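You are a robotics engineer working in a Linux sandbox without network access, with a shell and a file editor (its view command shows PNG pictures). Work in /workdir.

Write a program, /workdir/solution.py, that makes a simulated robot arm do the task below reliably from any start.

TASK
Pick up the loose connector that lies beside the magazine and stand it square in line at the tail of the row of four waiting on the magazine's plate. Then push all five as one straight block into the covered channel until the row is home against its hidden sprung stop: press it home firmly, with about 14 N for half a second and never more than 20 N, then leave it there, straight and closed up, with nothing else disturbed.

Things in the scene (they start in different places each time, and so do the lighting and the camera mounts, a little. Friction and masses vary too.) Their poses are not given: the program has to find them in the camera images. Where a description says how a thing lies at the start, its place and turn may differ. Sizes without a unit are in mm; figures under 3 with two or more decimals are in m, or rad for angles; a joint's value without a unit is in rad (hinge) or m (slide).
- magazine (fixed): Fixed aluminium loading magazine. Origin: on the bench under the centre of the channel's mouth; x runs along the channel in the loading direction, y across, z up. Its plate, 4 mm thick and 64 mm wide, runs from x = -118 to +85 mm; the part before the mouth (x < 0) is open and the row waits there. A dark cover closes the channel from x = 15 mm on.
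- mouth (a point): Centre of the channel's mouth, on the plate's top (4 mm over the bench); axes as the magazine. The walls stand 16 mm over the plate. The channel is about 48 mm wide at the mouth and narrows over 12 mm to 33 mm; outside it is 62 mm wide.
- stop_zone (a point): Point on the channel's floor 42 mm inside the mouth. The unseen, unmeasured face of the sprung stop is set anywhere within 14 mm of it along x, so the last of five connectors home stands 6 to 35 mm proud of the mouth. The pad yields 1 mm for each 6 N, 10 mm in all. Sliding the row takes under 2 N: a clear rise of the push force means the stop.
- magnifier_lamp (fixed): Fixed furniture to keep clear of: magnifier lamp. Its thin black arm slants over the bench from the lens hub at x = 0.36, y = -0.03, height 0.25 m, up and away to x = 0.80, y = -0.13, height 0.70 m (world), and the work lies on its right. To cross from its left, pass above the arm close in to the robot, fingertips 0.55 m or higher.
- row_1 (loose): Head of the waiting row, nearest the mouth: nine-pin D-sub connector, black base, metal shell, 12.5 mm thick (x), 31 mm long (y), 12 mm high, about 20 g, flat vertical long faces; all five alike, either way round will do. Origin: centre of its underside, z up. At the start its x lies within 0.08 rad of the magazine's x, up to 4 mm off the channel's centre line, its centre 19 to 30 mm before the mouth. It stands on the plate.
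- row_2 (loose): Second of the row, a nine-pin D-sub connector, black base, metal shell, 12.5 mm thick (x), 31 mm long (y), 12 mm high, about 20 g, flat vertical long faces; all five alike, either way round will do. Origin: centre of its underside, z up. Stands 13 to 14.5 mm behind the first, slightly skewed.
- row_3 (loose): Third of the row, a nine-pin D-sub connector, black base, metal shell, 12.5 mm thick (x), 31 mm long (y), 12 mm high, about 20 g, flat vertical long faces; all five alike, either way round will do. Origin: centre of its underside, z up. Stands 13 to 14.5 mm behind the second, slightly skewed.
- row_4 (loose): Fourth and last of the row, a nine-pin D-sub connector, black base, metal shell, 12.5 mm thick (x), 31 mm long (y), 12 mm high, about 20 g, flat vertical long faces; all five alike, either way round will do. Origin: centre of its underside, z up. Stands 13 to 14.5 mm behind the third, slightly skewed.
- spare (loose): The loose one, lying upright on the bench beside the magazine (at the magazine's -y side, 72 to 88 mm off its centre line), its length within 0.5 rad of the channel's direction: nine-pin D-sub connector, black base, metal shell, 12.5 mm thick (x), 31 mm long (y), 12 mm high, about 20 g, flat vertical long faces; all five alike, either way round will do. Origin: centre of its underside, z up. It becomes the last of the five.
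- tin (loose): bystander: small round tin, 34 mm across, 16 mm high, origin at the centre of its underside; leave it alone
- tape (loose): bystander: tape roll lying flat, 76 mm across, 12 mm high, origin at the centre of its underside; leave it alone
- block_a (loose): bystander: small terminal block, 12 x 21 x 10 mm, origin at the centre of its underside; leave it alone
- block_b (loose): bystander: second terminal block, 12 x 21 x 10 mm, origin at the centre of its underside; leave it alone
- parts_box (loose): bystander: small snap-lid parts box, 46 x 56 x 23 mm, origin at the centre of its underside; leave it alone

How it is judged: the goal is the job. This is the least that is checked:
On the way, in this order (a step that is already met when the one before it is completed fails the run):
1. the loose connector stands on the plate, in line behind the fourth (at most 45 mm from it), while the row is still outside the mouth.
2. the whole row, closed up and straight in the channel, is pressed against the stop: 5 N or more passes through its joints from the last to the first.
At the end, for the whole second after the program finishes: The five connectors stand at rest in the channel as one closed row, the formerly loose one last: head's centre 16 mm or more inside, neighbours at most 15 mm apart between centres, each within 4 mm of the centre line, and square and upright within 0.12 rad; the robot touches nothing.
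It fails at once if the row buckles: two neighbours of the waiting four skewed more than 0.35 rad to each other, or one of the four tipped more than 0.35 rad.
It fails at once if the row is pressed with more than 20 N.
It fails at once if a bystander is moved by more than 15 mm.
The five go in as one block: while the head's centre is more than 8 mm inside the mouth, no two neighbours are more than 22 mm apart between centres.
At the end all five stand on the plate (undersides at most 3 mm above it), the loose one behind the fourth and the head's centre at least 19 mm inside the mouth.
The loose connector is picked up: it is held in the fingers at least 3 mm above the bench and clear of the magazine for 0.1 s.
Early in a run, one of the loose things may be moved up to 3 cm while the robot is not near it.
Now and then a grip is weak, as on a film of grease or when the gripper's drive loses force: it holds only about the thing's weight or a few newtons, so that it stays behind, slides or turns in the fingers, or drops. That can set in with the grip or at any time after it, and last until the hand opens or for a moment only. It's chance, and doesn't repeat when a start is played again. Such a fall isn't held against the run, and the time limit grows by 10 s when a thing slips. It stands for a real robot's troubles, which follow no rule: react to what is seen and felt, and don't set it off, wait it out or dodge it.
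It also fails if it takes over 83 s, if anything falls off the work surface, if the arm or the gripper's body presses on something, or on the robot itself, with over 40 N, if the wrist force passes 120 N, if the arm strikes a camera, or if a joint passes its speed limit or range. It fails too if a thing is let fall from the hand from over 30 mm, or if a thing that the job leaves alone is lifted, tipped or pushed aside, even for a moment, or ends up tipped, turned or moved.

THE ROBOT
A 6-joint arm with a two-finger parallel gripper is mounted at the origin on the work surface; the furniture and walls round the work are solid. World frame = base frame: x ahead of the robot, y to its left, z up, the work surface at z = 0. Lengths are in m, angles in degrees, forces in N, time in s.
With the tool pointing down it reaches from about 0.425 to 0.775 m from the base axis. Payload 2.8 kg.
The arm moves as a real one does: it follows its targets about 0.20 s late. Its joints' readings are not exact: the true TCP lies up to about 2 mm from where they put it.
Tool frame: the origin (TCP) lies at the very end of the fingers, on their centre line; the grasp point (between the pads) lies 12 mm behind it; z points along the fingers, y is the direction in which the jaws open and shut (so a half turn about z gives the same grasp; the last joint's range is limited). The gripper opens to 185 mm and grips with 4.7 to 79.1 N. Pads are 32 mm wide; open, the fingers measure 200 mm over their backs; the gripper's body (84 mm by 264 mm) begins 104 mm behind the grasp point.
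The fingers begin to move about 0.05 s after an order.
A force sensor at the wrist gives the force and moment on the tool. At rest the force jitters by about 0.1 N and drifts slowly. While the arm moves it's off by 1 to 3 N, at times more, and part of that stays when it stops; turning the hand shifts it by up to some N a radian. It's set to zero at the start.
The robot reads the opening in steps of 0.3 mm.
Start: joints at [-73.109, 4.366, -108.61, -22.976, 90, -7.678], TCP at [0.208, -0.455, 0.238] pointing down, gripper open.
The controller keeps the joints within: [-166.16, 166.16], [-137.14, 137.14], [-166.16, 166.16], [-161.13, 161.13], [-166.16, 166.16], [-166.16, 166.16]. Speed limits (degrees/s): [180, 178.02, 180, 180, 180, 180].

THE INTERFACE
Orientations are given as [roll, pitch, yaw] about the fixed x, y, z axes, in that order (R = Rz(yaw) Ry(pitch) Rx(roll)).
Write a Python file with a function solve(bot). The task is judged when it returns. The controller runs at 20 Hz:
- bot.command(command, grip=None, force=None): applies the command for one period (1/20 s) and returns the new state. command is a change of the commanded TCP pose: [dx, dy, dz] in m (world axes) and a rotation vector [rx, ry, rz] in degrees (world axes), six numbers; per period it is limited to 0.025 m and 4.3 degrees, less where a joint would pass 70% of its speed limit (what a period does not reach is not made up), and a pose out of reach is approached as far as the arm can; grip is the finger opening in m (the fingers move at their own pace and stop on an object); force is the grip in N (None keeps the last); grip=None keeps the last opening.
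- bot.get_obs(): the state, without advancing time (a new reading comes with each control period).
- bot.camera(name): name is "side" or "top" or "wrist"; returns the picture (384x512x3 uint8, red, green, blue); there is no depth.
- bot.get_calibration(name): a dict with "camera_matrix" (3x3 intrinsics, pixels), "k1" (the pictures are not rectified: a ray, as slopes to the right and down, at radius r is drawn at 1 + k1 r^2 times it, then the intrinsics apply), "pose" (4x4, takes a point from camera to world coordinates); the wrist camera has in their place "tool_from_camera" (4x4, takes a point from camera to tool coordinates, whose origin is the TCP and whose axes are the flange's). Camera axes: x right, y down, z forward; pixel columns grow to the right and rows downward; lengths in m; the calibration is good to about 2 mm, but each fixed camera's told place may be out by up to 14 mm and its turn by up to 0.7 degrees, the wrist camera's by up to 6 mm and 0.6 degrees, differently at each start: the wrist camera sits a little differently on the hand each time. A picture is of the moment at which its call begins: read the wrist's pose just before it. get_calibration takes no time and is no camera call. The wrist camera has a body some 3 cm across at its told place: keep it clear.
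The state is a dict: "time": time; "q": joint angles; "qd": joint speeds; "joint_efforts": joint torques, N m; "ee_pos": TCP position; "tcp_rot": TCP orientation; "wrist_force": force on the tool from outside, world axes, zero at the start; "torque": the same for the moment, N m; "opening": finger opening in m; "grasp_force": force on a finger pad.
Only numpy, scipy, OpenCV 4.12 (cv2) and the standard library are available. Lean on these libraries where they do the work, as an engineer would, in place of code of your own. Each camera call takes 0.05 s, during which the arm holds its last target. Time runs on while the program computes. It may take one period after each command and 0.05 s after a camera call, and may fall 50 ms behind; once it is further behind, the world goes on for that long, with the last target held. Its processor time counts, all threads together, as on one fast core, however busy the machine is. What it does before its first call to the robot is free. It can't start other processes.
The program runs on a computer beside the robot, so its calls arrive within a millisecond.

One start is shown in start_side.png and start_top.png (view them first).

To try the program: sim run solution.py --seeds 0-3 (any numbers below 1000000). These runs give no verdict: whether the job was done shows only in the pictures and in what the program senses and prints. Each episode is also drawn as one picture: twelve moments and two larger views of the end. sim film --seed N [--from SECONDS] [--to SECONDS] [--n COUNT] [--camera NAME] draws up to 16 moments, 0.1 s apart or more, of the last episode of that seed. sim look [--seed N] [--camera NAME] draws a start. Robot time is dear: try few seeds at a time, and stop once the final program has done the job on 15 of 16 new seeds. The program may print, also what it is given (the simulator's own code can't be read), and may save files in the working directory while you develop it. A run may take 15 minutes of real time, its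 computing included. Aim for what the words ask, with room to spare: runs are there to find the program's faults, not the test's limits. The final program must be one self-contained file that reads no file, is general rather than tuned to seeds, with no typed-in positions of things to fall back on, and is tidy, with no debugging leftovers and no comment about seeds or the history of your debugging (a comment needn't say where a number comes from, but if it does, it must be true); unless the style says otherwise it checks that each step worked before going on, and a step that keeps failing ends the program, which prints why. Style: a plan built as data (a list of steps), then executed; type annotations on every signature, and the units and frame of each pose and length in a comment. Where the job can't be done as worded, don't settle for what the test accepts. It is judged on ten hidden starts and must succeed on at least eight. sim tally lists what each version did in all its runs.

View /workdir/start_side.png

View /workdir/start_top.png

```bash
cd /workdir; ls -la; sim --help; nproc; python3 -V
```

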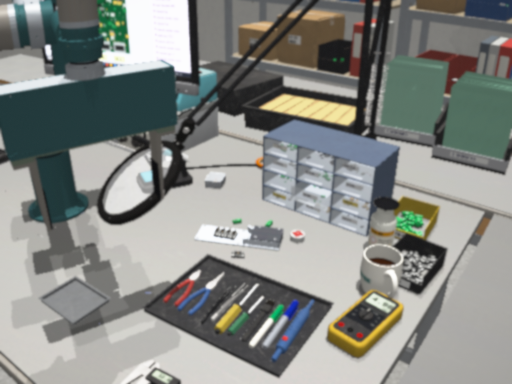

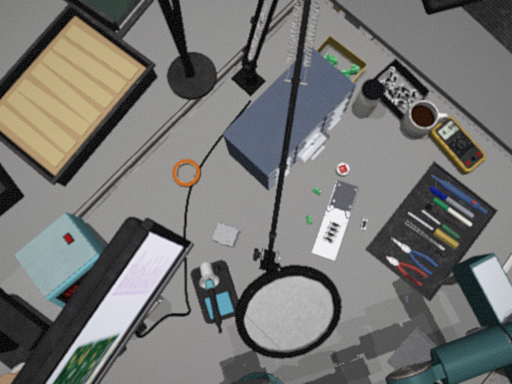

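```text
total 620
drwxr-xr-x  3 agent agent   4096 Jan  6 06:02 .
drwxr-xr-x 23 root  root    4096 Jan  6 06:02 ..
drwxr-xr-x  2 agent agent   4096 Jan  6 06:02 pics
-rw-r--r--  1 agent agent 249199 Jan  1  1970 start_side.png
-rw-r--r--  1 agent agent 369788 Jan  1  1970 start_top.png
usage: sim [-h] {run,look,film,tally} ...

positional arguments:
  {run,look,film,tally}

options:
  -h, --help            show this help message and exit
4
Python 3.13.15
```

```bash
cd /workdir; for c in run look film tally; do sim $c --help; done; ls pics
cat > probe.py <<'E'
import numpy as np, cv2, pickle
def solve(bot):
    np.set_printoptions(precision=4,suppress=True)
    print(bot.get_obs())
    for n in ("side","top","wrist"):
        print(n,bot.get_calibration(n))
        im=bot.camera(n)
        cv2.imwrite(f"/workdir/p_{n}.png",cv2.resize(im[...,::-1],None,fx=2,fy=2,interpolation=cv2.INTER_CUBIC))
    print([a for a in dir(bot) if not a.startswith('_')])
E
sim run probe.py --seeds 0
```

```text
usage: sim run [-h] [--seeds SEEDS] [--film] program

positional arguments:
  program

options:
  -h, --help     show this help message and exit
  --seeds SEEDS
  --film
usage: sim look [-h] [--seed SEED] [--camera CAMERA]

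options:
  -h, --help       show this help message and exit
  --seed SEED
  --camera CAMERA
usage: sim film [-h] [--seed SEED] [--from START] [--to STOP] [--n N]
                [--camera CAMERA]

options:
  -h, --help       show this help message and exit
  --seed SEED
  --from START
  --to STOP
  --n N
  --camera CAMERA
usage: sim tally [-h] [program]

positional arguments:
  program

options:
  -h, --help  show this help message and exit
seed 0: ran (1.71 s, 0.26 s of it while the program computed)
  peaks (forces smoothed over 0.04 s; joint_speed as a share of its limit): {'wrist_N': 0.03, 'joint_speed': 0.0}
  printed:
    {'time': 0.0, 'q': array([ -73.1105,    4.3969, -108.657 ,  -22.9452,   90.0003,   -7.6805]), 'qd': array([ 0.0845, -0.0437, -0.1142, -0.0368, -0.1302, -0.0106]), 'joint_efforts': array([  0.0287, -20.4692,  18.0872,  -5.4322,  -0.0087,   0.0141]), 'ee_pos': array([ 0.2078, -0.4543,  0.2377]), 'tcp_rot': array([-179.9852,    0.1077,  -65.43  ]), 'wrist_force': array([0., 0., 0.]), 'torque': array([-0.0001, -0.0008,  0.0005]), 'grasp_force': 0.0, 'opening': 0.184704}
    side {'camera_matrix': array([[495.3935,   0.    , 258.4142],
           [  0.    , 495.3935, 189.1911],
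           [  0.    ,   0.    ,   1.    ]]), 'k1': -0.13532026848532708, 'pose': array([[ 0.982 , -0.1073,  0.1555,  0.3231],
           [-0.187 , -0.4347,  0.881 , -1.1802],
           [-0.0269, -0.8942, -0.4469,  0.6229],
           [ 0.    ,  0.    ,  0.    ,  1.    ]])}
    top {'camera_matrix': array([[508.3993,   0.    , 262.422 ],
           [  0.    , 508.3993, 191.2576],
           [  0.    ,   0.    ,   1.    ]]), 'k1': -0.07577444082790395, 'pose': array([[-0.0031, -0.9844,  0.1762,  0.3197],
           [-1.    ,  0.0028, -0.0022, -0.001 ],
           [ 0.0017, -0.1762, -0.9844,  1.3351],
           [ 0.    ,  0.    ,  0.    ,  1.    ]])}
    wrist {'camera_matrix': array([[295.5089,   0.    , 257.7229],
           [  0.    , 295.5089, 194.4975],
           [  0.    ,   0.    ,   1.    ]]), 'k1': -0.04787035300038061, 'tool_from_camera': array([[ 0.0002, -0.9745, -0.2243,  0.0741],
           [ 1.    ,  0.0001,  0.0002,  0.0004],
           [-0.0001, -0.2243,  0.9745, -0.2101],
           [ 0.    ,  0.    ,  0.    ,  1.    ]])}
    ['PlanningError', 'camera', 'command', 'get_calibration', 'get_obs']
1 run
```

View /workdir/p_top.png

View /workdir/p_side.png

View /workdir/p_wrist.png

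```bash
cd /workdir; for s in 1 2 3 4 5 6; do sim look --seed $s --camera top; done; ls pics
```

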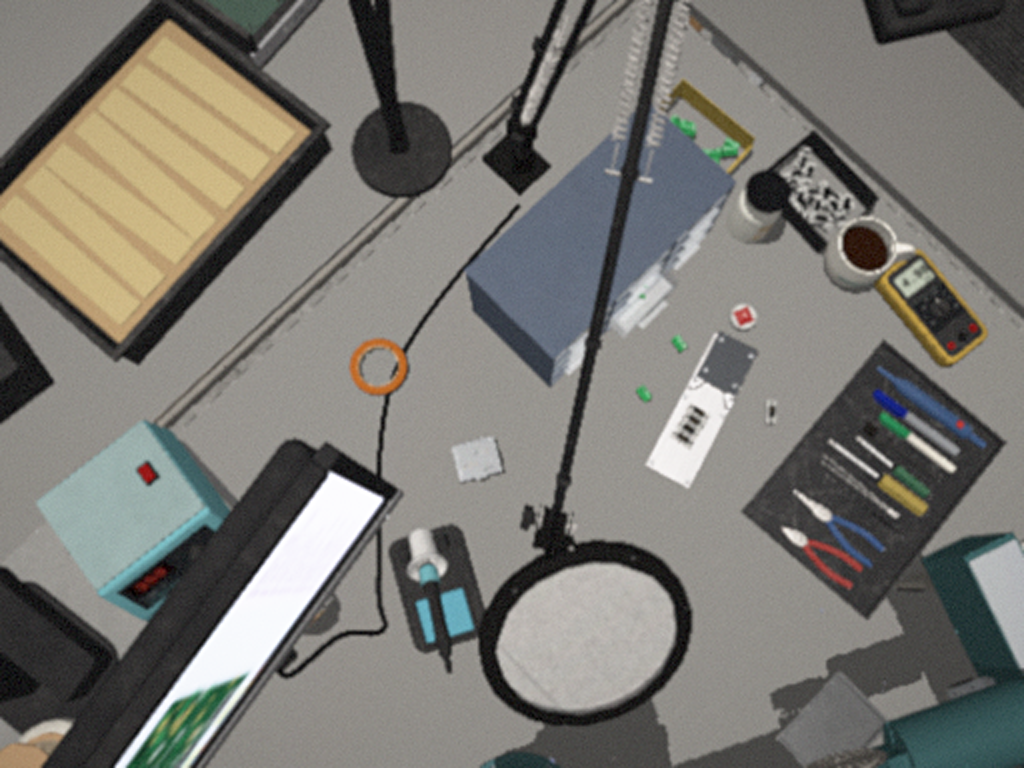

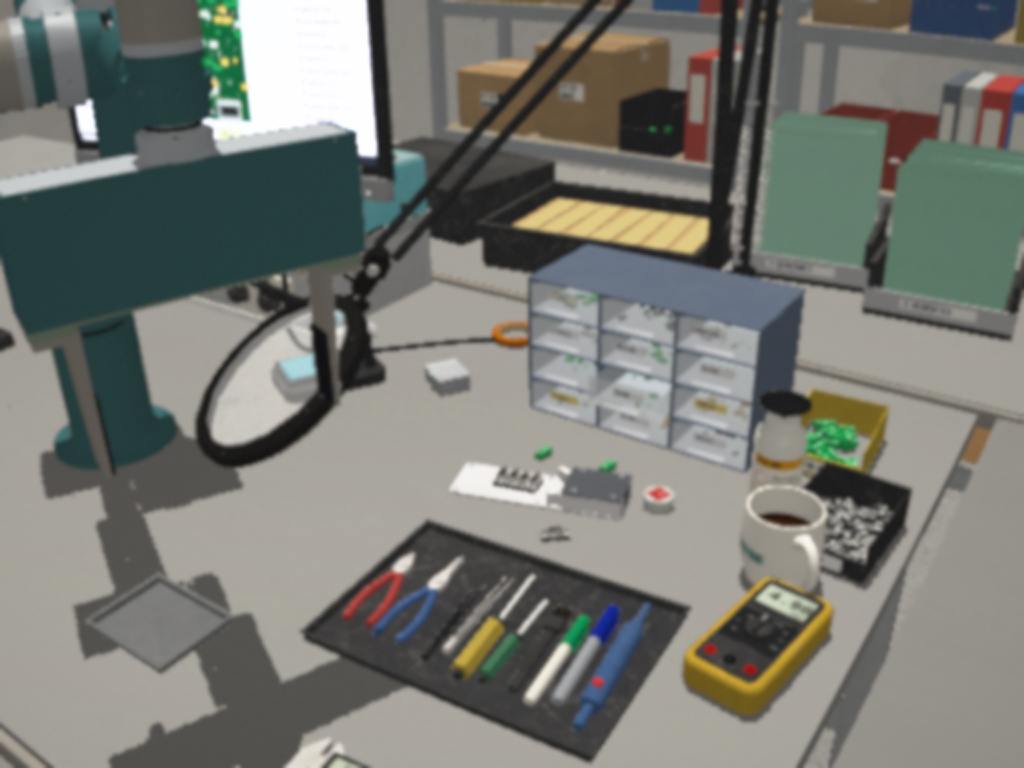

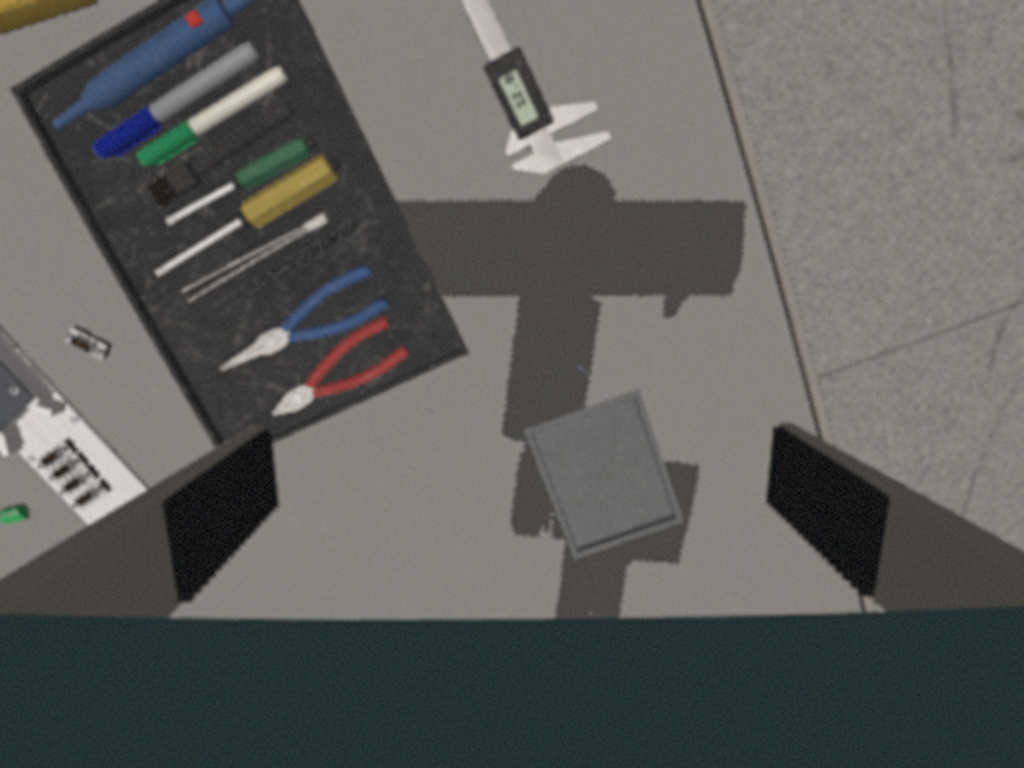

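```text
picture: /workdir/pics/look_1.png
picture: /workdir/pics/look_2.png
picture: /workdir/pics/look_3.png
picture: /workdir/pics/look_4.png
picture: /workdir/pics/look_5.png
picture: /workdir/pics/look_6.png
look_1.png
look_2.png
look_3.png
look_4.png
look_5.png
look_6.png
```

```bash
cd /workdir; for s in 7 8 9 10 11 12; do sim look --seed $s --camera top >/dev/null; done; python3 -c "
import cv2,numpy as np
ims=[cv2.imread(f'pics/look_{i}.png') for i in range(1,13)]
print(ims[0].shape)
c=[cv2.resize(i[110:290,250:430],None,fx=2.2,fy=2.2,interpolation=cv2.INTER_CUBIC) for i in ims]
cv2.imwrite('m.png',np.vstack([np.hstack(c[i:i+4]) for i in (0,4,8)]))"
```

View /workdir/m.png

```text
(384, 512, 3)
```

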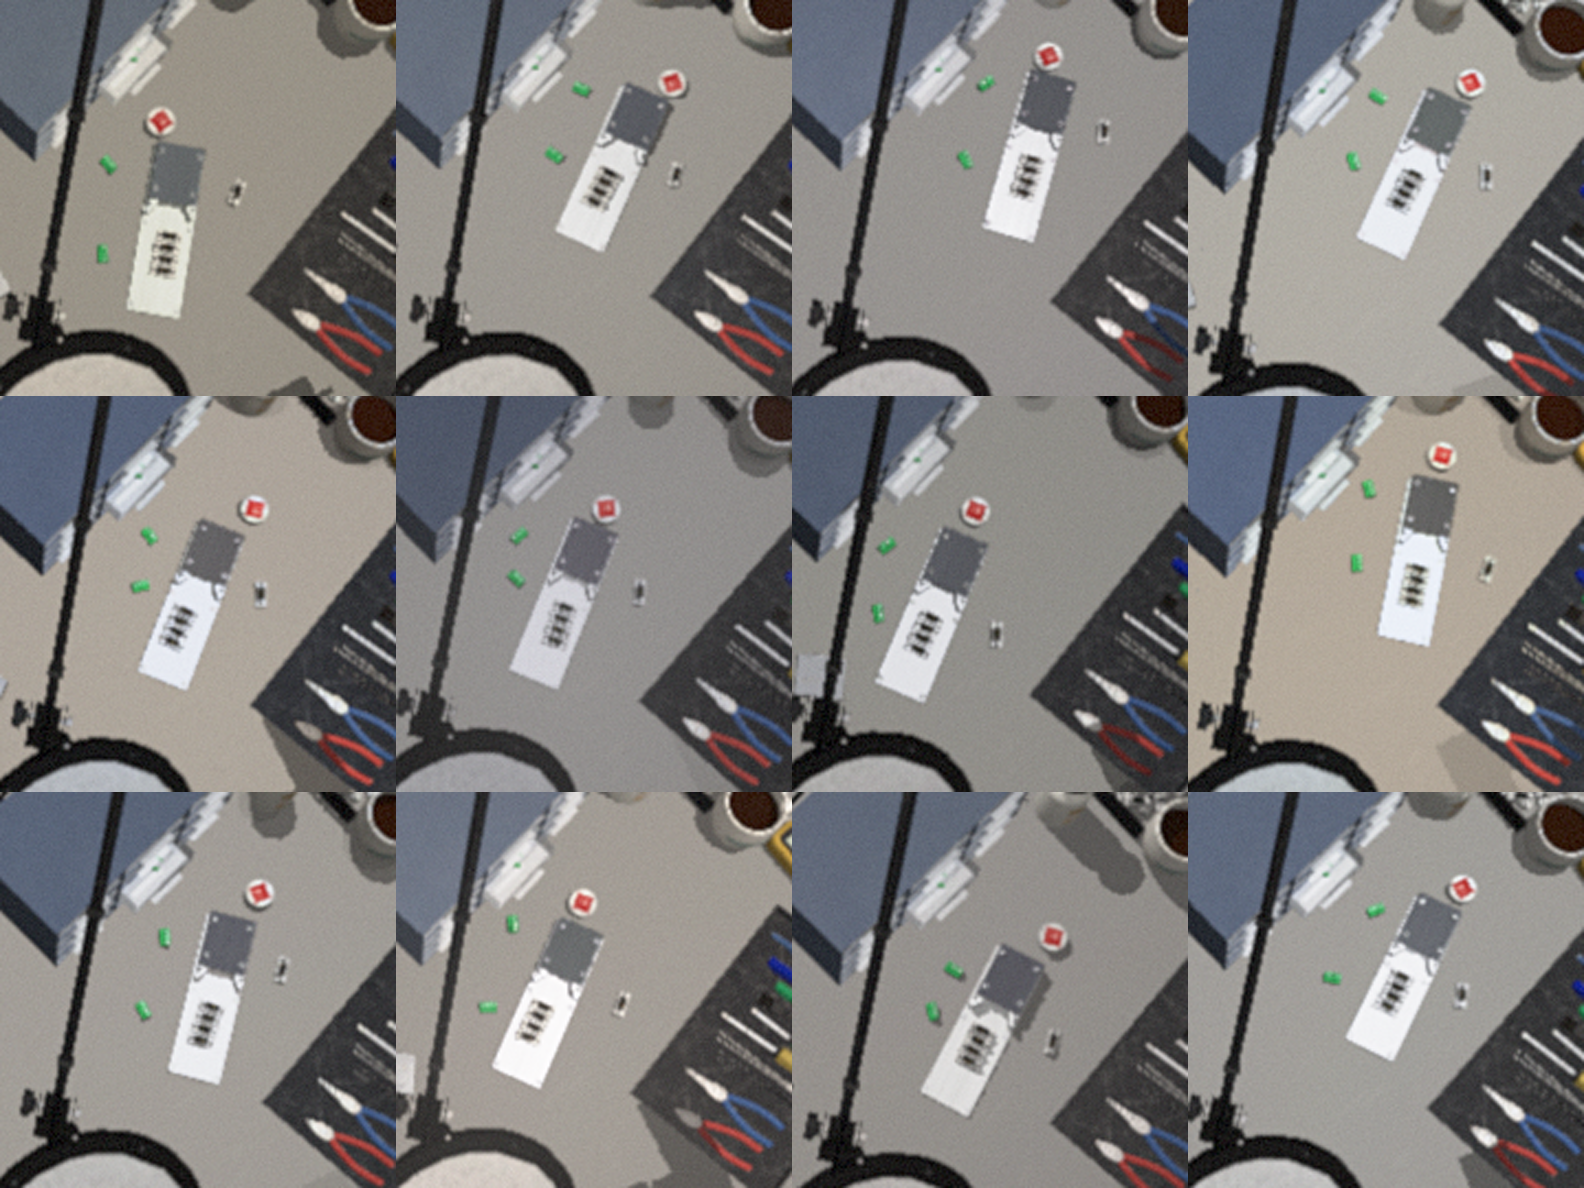

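```bash
cd /workdir; mkdir -p dev data; cat > dev/geo.py <<'E'
import numpy as np, cv2
K=np.array([[508.3993,0,262.422],[0,508.3993,191.2576],[0,0,1]]);k1=-0.07577
P=np.array([[-0.0031,-0.9844,0.1762,0.3197],[-1,0.0028,-0.0022,-0.001],[0.0017,-0.1762,-0.9844,1.3351],[0,0,0,1]])
def bp(u,v,z):
    n=cv2.undistortPoints(np.array([[[u,v]]],float),K,np.array([k1,0,0,0]))[0,0]
    d=P[:3,:3]@[*n,1];return P[:3,3]+d*(z-P[2,3])/d[2]
for n,u,v,z in [('tail',668,476,.004),('front',740,343,.02),('spare',771,411,.01),('dr1',552,383,0),('dr_top',553,350,.15),('dr_top2',735,182,.15),('mat',745,511,0),('mat',884,343,0),('bottle',765,190,.12),('mug',865,247,.09),('lens',690,620,.2)]:
    print(n,bp(u/2-.25,v/2-.25,z).round(3))
E
python3 dev/geo.py
```

```text
tail [ 0.434 -0.191  0.004]
front [ 0.608 -0.289  0.02 ]
spare [ 0.518 -0.329  0.01 ]
dr1 [ 0.559 -0.04   0.   ]
dr_top [ 0.572 -0.037  0.15 ]
dr_top2 [ 0.783 -0.264  0.15 ]
mat [ 0.387 -0.291  0.   ]
mat [ 0.612 -0.491  0.   ]
bottle [ 0.785 -0.308  0.12 ]
mug [ 0.719 -0.442  0.09 ]
lens [ 0.259 -0.183  0.2  ]
```

```bash
cd /workdir; cat > dev/ring.py <<'E'
import numpy as np, cv2
from scipy.optimize import least_squares
from scipy.spatial.transform import Rotation as R
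C={'top':(np.array([[508.3993,0,262.422],[0,508.3993,191.2576],[0,0,1]]),-0.07577,np.array([[-0.0031,-0.9844,0.1762,0.3197],[-1,0.0028,-0.0022,-0.001],[0.0017,-0.1762,-0.9844,1.3351],[0,0,0,1]])),
'side':(np.array([[495.3935,0,258.4142],[0,495.3935,189.1911],[0,0,1]]),-0.1353,np.array([[0.982,-0.1073,0.1555,0.3231],[-0.187,-0.4347,0.881,-1.1802],[-0.0269,-0.8942,-0.4469,0.6229],[0,0,0,1]]))}
def pr(c,X):
    K,k,P=C[c];x=(np.atleast_2d(X)-P[:3,3])@P[:3,:3];n=x[:,:2]/x[:,2:];n=n*(1+k*(n**2).sum(1,keepdims=True));return (n*K[0,0]+K[:2,2]+.25)*2
top=np.array([(487,640),(505,590),(545,560),(600,548),(650,562),(683,620),(665,675),(625,705),(570,717),(515,695)])
side=np.array([(207,425),(215,385),(245,345),(285,315),(225,455),(260,448),(300,425),(330,395)])
def circ(p):
    t=np.linspace(0,2*np.pi,720);return p[:3]+R.from_rotvec([p[3],p[4],0]).apply(np.c_[np.cos(t),np.sin(t),0*t]*p[5])
def f(p):
    X=circ(p);return np.r_[np.linalg.norm(pr('top',X)[None]-top[:,None],axis=2).min(1),np.linalg.norm(pr('side',X)[None]-side[:,None],axis=2).min(1)]
for a in ((.4,-.4),(0,-.5),(.5,0)):
    r=least_squares(f,[.26,-.07,.2,*a,.1],diff_step=1e-3);print(r.x.round(3),r.cost)
print(circ(r.x)[::30].round(3))
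for n,a,b in [('cornerTop',(553,350),(530,277)),('cornerBot',(552,383),(531,408)),('c2top',(735,182),(762,332))]:
    print(n,least_squares(lambda X:np.r_[pr('top',X)[0]-a,pr('side',X)[0]-b],[.5,0,0]).x.round(3))
E
python3 dev/ring.py
```

```text
[ 0.234 -0.076  0.109  0.184 -0.544  0.12 ] 68.64799572589042
[ 0.234 -0.076  0.109  0.184 -0.545  0.12 ] 68.64763543798438
[ 0.234 -0.076  0.109  0.185 -0.545  0.121] 68.71025411173017
[[ 0.338 -0.081  0.171]
 [ 0.333 -0.051  0.174]
 [ 0.321 -0.021  0.173]
 [ 0.303  0.004  0.168]
 [ 0.281  0.024  0.158]
 [ 0.255  0.037  0.145]
 [ 0.228  0.043  0.13 ]
 [ 0.202  0.04   0.113]
 [ 0.178  0.03   0.096]
 [ 0.157  0.012  0.08 ]
 [ 0.142 -0.012  0.065]
 [ 0.133 -0.04   0.054]
 [ 0.131 -0.07   0.047]
 [ 0.137 -0.101  0.043]
 [ 0.148 -0.13   0.044]
 [ 0.166 -0.156  0.05 ]
 [ 0.189 -0.176  0.06 ]
 [ 0.214 -0.189  0.073]
 [ 0.241 -0.194  0.088]
 [ 0.268 -0.191  0.105]
 [ 0.292 -0.181  0.122]
 [ 0.312 -0.163  0.138]
 [ 0.327 -0.139  0.152]
 [ 0.336 -0.111  0.164]]
cornerTop [ 0.556 -0.035  0.184]
cornerBot [ 0.55  -0.039 -0.001]
c2top [ 0.766 -0.255  0.18 ]
```

```bash
cd /workdir; for s in $(seq 13 60) 0; do sim look --seed $s --camera top >/dev/null; done
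cat > dev/dist.py <<'E'
import numpy as np, cv2, pickle
K=np.array([[508.3993,0,262.422],[0,508.3993,191.2576],[0,0,1]]);k1=-0.07577
P=np.array([[-0.0031,-0.9844,0.1762,0.3197],[-1,0.0028,-0.0022,-0.001],[0.0017,-0.1762,-0.9844,1.3351],[0,0,0,1]])
def pr(X):
    x=(X-P[:3,3])@P[:3,:3];n=x[...,:2]/x[...,2:];n=n*(1+k1*(n**2).sum(-1,keepdims=True));return (n*K[0,0]+K[:2,2]).astype(np.float32)
s=.002
gx,gy=np.meshgrid(np.arange(.2,.85,s),np.arange(-.65,.05,s))
m=pr(np.dstack([gx,gy,0*gx]))
def rect(i): return cv2.remap(cv2.cvtColor(cv2.imread(f'pics/look_{i}.png'),6),m,None,1).astype(np.float32)
ref=rect(0)
mask=np.zeros(ref.shape,np.uint8); 
cv2.fillPoly(mask,[np.int32([((x-.2)/s,(y+.65)/s) for x,y in [(.385,-.275),(.63,-.49),(.49,-.63),(.25,-.43)]])],1)
out=[]
for i in range(61):
    im=rect(i); W=np.eye(2,3,dtype=np.float32)
    for g in (21,9,3): _,W=cv2.findTransformECC(im,ref,W,cv2.MOTION_EUCLIDEAN,(3,100,1e-5),mask,g)
    im=cv2.warpAffine(im,W,im.shape[::-1])
    best=(-1,)
    for a in np.arange(-45,10,1.):
        u,v=np.meshgrid(np.arange(-65,66)*s,np.arange(-30,31)*s)
        u,v=np.meshgrid(np.arange(-65,66)*s,np.arange(-65,66)*s)
        c,sn=np.cos(np.radians(a)),np.sin(np.radians(a)); x=c*u+sn*v;y=-sn*u+c*v
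        T=np.zeros(u.shape,np.float32);T[(abs(y)<.032)&(x>-.118)&(x<.015)]=1;T[(abs(y)<.031)&(x>.015)&(x<.085)]=-1;T[(abs(y)<.013)&(x>-.07)&(x<-.02)]=-.5
        M=((abs(y)<.045)&(x>-.13)&(x<.09)).astype(np.float32)
        r=cv2.matchTemplate(im,T,cv2.TM_CCOEFF_NORMED,mask=M);r=np.nan_to_num(r,posinf=0);_,mx,_,l=cv2.minMaxLoc(r)
        if mx>best[0]:best=(mx,.2+(l[0]+65)*s,-.65+(l[1]+65)*s,a)
    out.append(best[1:]);print(i,np.round(best,3))
np.save('data/dist.npy',out)
E
python3 dev/dist.py
```

```text
[ WARN:0@0.034] global loadsave.cpp:275 findDecoder imread_('pics/look_0.png'): can't open/read file: check file path/integrity
Traceback (most recent call last):
  File "/workdir/dev/dist.py", line 10, in <module>
    ref=rect(0)
  File "/workdir/dev/dist.py", line 9, in rect
    def rect(i): return cv2.remap(cv2.cvtColor(cv2.imread(f'pics/look_{i}.png'),6),m,None,1).astype(np.float32)
                                  ~~~~~~~~~~~~^^^^^^^^^^^^^^^^^^^^^^^^^^^^^^^^^^^^
cv2.error: OpenCV(4.12.0) /io/opencv/modules/imgproc/src/color.cpp:199: error: (-215:Assertion failed) !_src.empty() in function 'cvtColor'
```

```bash
cd /workdir; ls pics | head -80; sim look --seed 0 --camera top; sim look --seed 50 --camera top
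```

```text
look_1.png
look_10.png
look_11.png
look_12.png
look_13.png
look_14.png
look_15.png
look_16.png
look_17.png
look_18.png
look_19.png
look_2.png
look_20.png
look_21.png
look_22.png
look_23.png
look_24.png
look_25.png
look_26.png
look_27.png
look_28.png
look_29.png
look_3.png
look_30.png
look_31.png
look_32.png
look_33.png
look_34.png
look_35.png
look_36.png
look_37.png
look_38.png
look_39.png
look_4.png
look_40.png
look_41.png
look_42.png
look_43.png
look_44.png
look_45.png
look_46.png
look_47.png
look_48.png
look_49.png
look_5.png
look_50.png
look_51.png
look_52.png
look_53.png
look_54.png
look_55.png
look_56.png
look_57.png
look_58.png
look_59.png
look_6.png
look_60.png
look_61.png
look_7.png
look_8.png
look_9.png
picture: /workdir/pics/look_62.png
picture: /workdir/pics/look_63.png
```

```bash
cd /workdir; cp pics/look_61.png pics/look_0.png; python3 dev/dist.py
```

```text
0 [  0.902   0.54   -0.25  -31.   ]
Traceback (most recent call last):
  File "/workdir/dev/dist.py", line 16, in <module>
    for g in (21,9,3): _,W=cv2.findTransformECC(im,ref,W,cv2.MOTION_EUCLIDEAN,(3,100,1e-5),mask,g)
                           ~~~~~~~~~~~~~~~~~~~~^^^^^^^^^^^^^^^^^^^^^^^^^^^^^^^^^^^^^^^^^^^^^^^^^^^
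cv2.error: OpenCV(4.12.0) /io/opencv/modules/video/src/ecc.cpp:589: error: (-7:Iterations do not converge) The algorithm stopped before its convergence. The correlation is going to be minimized. Images may be uncorrelated or non-overlapped in function 'findTransformECC'
```

```bash
cd /workdir; python3 - <<'E'
s=open('dev/dist.py').read()
s=s.replace("    for g in (21,9,3):","    r=cv2.matchTemplate(im,ref[50:160,70:190],cv2.TM_CCOEFF_NORMED);l=cv2.minMaxLoc(r)[3];W[:,2]=70-l[0],50-l[1]\n    for g in (5,3):")
open('dev/dist.py','w').write(s)
E
python3 dev/dist.py
```

```text
0 [  0.902   0.54   -0.25  -31.   ]
1 [  0.901   0.482  -0.196 -12.   ]
2 [  0.902   0.56   -0.264 -30.   ]
3 [  0.912   0.582  -0.28  -20.   ]
4 [  0.905   0.59   -0.28  -29.   ]
5 [  0.888   0.528  -0.23  -23.   ]
6 [  0.892   0.52   -0.208 -23.   ]
7 [  0.91    0.502  -0.182 -25.   ]
8 [  0.909   0.582  -0.284 -16.   ]
9 [  0.878   0.528  -0.236 -16.   ]
10 [  0.896   0.518  -0.204 -25.   ]
11 [  0.848   0.516  -0.22  -31.   ]
12 [  0.897   0.564  -0.272 -26.   ]
13 [  0.886   0.528  -0.188 -25.   ]
14 [  0.909   0.514  -0.186 -13.   ]
15 [  0.899   0.54   -0.224 -28.   ]
16 [  0.892   0.57   -0.256 -23.   ]
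17 [  0.891   0.588  -0.266 -24.   ]
18 [  0.901   0.51   -0.164 -28.   ]
19 [  0.907   0.578  -0.262 -27.   ]
20 [  0.827   0.574  -0.31  -20.   ]
21 [  0.882   0.536  -0.212 -26.   ]
22 [  0.897   0.59   -0.258 -18.   ]
23 [  0.842   0.508  -0.256 -29.   ]
24 [  0.908   0.512  -0.198 -21.   ]
25 [  0.821   0.476  -0.202 -25.   ]
26 [  0.902   0.512  -0.182 -17.   ]
27 [  0.881   0.514  -0.256 -22.   ]
28 [  0.895   0.524  -0.252 -29.   ]
29 [  0.903   0.514  -0.226 -25.   ]
30 [  0.87    0.522  -0.21  -16.   ]
31 [  0.836   0.588  -0.272 -20.   ]
32 [  0.91    0.524  -0.276 -23.   ]
33 [  0.869   0.566  -0.254 -23.   ]
34 [  0.908   0.53   -0.266 -18.   ]
35 [  0.91    0.536  -0.26  -14.   ]
36 [  0.9     0.552  -0.248 -23.   ]
37 [  0.904   0.57   -0.268 -17.   ]
38 [  0.918   0.546  -0.27  -19.   ]
39 [  0.904   0.536  -0.24  -25.   ]
40 [  0.912   0.53   -0.22  -30.   ]
41 [  0.907   0.536  -0.204 -15.   ]
42 [  0.879   0.498  -0.242 -18.   ]
43 [  0.917   0.562  -0.276 -13.   ]
44 [  0.86    0.546  -0.266 -13.   ]
45 [  0.848   0.544  -0.22  -17.   ]
46 [  0.894   0.584  -0.256 -18.   ]
47 [  0.901   0.516  -0.2   -28.   ]
48 [  0.878   0.53   -0.196 -18.   ]
49 [  0.909   0.564  -0.246 -17.   ]
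50 [  0.894   0.52   -0.22  -13.   ]
51 [  0.911   0.508  -0.224 -26.   ]
52 [  0.877   0.5    -0.19  -30.   ]
53 [  0.887   0.554  -0.268 -14.   ]
54 [  0.892   0.558  -0.252 -19.   ]
55 [  0.875   0.59   -0.294 -26.   ]
56 [  0.891   0.516  -0.262 -16.   ]
57 [  0.908   0.53   -0.258 -25.   ]
58 [  0.895   0.53   -0.198 -24.   ]
59 [  0.899   0.56   -0.29  -23.   ]
60 [  0.886   0.494  -0.216 -14.   ]
```

```bash
cd /workdir; cat > probe2.py <<'E'
import numpy as np, cv2, pickle
from scipy.spatial.transform import Rotation as R
def solve(bot):
    np.set_printoptions(precision=4,suppress=True)
    o=bot.get_obs(); S={'p':o['ee_pos'].copy(),'R':R.from_euler('xyz',o['tcp_rot'],degrees=True)}
    log=[];shots=[]
    def cmd(c,g=None):
        o=bot.command(c,grip=g);log.append(dict(o,cp=S['p'].copy()));return o
    def move(p,yaw,g=None,v=.2,w=60,settle=10):
        Rt=R.from_euler('xyz',[180,0,yaw],degrees=True);d=np.array(p)-S['p'];r=(Rt*S['R'].inv()).as_rotvec(degrees=True)
        n=int(max(np.linalg.norm(d)/v,np.linalg.norm(r)/w,.3)*20*1.5)
        s=(1-np.cos(np.linspace(0,np.pi,n+1)))/2
        for k in np.diff(s): S['p']=S['p']+d*k; cmd(np.r_[d*k,r*k],g)
        S['R']=Rt
        for _ in range(settle): o=cmd(np.zeros(6))
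        print(round(o['time'],2),np.array(p),o['ee_pos']-p,o['tcp_rot'],o['wrist_force'],o['opening'])
    def shot(n):
        o=bot.get_obs();im=bot.camera('wrist');shots.append((n,o,im))
    cal={n:bot.get_calibration(n) for n in('top','side','wrist')}
    top=bot.camera('top');side=bot.camera('side')
    h=-31;c,s=np.cos(np.radians(h)),np.sin(np.radians(h))
    M=lambda x,y,z:np.array([.54+c*x-s*y,-.25+s*x+c*y,z])
    move([.40,-.33,.24],45,g=.03);shot('lamp1')
    move([.44,-.33,.24],90,g=.03);shot('lamp2')
    move(M(-30,-80,100e3/1000)*0+M(-.04,-.07,.1),h);shot('a100')
    move(M(-.04,-.07,.035),h);shot('a35')
    move(M(-.06,-.05,.035),h-45);shot('b35')
    move(M(-.03,-.03,.035),h-90,g=0);shot('c35')
    move(M(-.03,.02,.035),h-90,g=0.02);shot('d35')
    move(M(-.07,-.08,.035),h,g=0.);shot('e35')
    move(M(-.07,-.08,.008),h);shot('e8')
    f0=bot.get_obs()['wrist_force']
    for i in range(120):
        S['p']=S['p']+[0,0,-.0002];o=cmd([0,0,-.0002,0,0,0])
        if o['wrist_force'][2]-f0[2]>4:break
    for _ in range(10):cmd(np.zeros(6))
    shot('touch')
    for l in log[-22:]:print(l['cp'][2].round(5),l['ee_pos'][2].round(5),l['wrist_force'])
    move(M(-.07,-.08,.03),h)
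    pickle.dump((cal,top,side,shots,log),open('/workdir/data/p2.pkl','wb'))
E
sim run probe2.py --seeds 0; python3 -c "
import pickle,cv2,numpy as np
cal,top,side,shots,log=pickle.load(open('data/p2.pkl','rb'))
ims=[s[2][...,::-1] for s in shots][:9]
cv2.imwrite('m.png',np.vstack([np.hstack(ims[i:i+3]) for i in (0,3,6)]))"
```

View /workdir/m.png

```text
seed 0: ran (22.8 s)
  peaks (forces smoothed over 0.04 s; joint_speed as a share of its limit): {'wrist_N': 24.93, 'joint_speed': 0.39}
  printed:
    3.35 [ 0.4  -0.33  0.24] [-0.     -0.0006  0.0008] [179.9783  -0.0984  44.9728] [-6.3392 -6.2503  0.0388] 0.029952
    5.0 [ 0.44 -0.33  0.24] [ 0.0001 -0.0004  0.0008] [179.9695  -0.1163  89.9577] [-4.2795 -9.5793 -0.0954] 0.029952
    8.55 [ 0.4697 -0.2894  0.1   ] [ 0.0003 -0.0005  0.0009] [-179.998    -0.1231  -30.9843] [-3.2889 -0.3136  0.037 ] 0.029952
    9.55 [ 0.4697 -0.2894  0.035 ] [ 0.0006 -0.0007  0.0018] [179.9784  -0.2055 -30.995 ] [-3.1661 -0.284  -0.0356] 0.029952
    11.2 [ 0.4628 -0.262   0.035 ] [-0.     -0.0005  0.0004] [179.953   -0.0796 -75.9684] [ 0.8162 -0.1512 -0.1772] 0.029952
    12.85 [ 0.4988 -0.2603  0.035 ] [-0.     -0.0004  0.0011] [-179.9719   -0.114  -120.9676] [ 3.8621 -2.9648  0.0523] 0.000312
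    13.85 [ 0.5246 -0.2174  0.035 ] [-0.0001 -0.0008  0.0008] [ 179.9836   -0.1149 -121.0252] [ 3.9988 -3.1623 -0.0716] 0.019968
    16.65 [ 0.4388 -0.2825  0.035 ] [ 0.0002 -0.0004  0.0006] [179.9574  -0.0776 -31.0064] [-3.1479 -0.1627  0.0321] 0.000312
    17.65 [ 0.4388 -0.2825  0.008 ] [ 0.0004 -0.0007  0.0013] [179.9765  -0.1668 -31.0024] [-3.2993 -0.4859 -0.2383] 0.000312
    0.001 0.00255 [-3.3481 -0.1767  0.1322]
    0.0008 0.00237 [-3.2072 -0.2174  0.0979]
    0.0006 0.00219 [-3.1547 -0.264  -0.0852]
    0.0004 0.00198 [-2.9953 -0.0755  0.0933]
    0.0002 0.00181 [-3.1144 -0.079   0.1963]
    0.0 0.0016 [-3.0786 -0.1936 -0.0408]
    -0.0002 0.00143 [-3.0365 -0.3993  0.275 ]
    -0.0004 0.00114 [-3.234   0.0062  0.1806]
    -0.0006 0.00084 [-3.3539 -0.2976 -0.0559]
    -0.0008 0.00059 [-3.4524 -0.2209  0.0723]
    -0.001 0.00044 [-3.284  -0.354   0.2384]
    -0.0012 0.00032 [-10.9794   5.8886  12.9387]
    -0.0012 0.00031 [-10.0464   5.002   11.8728]
    -0.0012 0.00031 [-12.3468   6.8107  16.3186]
    -0.0012 0.00031 [-13.1489   7.5253  18.1535]
    -0.0012 0.00031 [-13.6467   7.9179  18.9958]
    -0.0012 0.00031 [-14.1733   8.3901  19.6444]
    -0.0012 0.00029 [-14.3792   8.47    20.0396]
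    -0.0012 0.00033 [-14.465    8.635   20.1634]
    -0.0012 0.00032 [-14.6435   8.6036  20.2384]
    -0.0012 0.00027 [-14.5786   8.6891  20.4125]
    -0.0012 0.00031 [-14.5113   8.7139  20.3791]
    21.5 [ 0.4388 -0.2825  0.03  ] [-0.0002 -0.0003  0.0001] [179.9956  -0.0416 -31.015 ] [-3.2234 -0.0792 -0.1191] 0.000312
seed 0 drawn, picture: /workdir/pics/film_2_0.png
1 run
```

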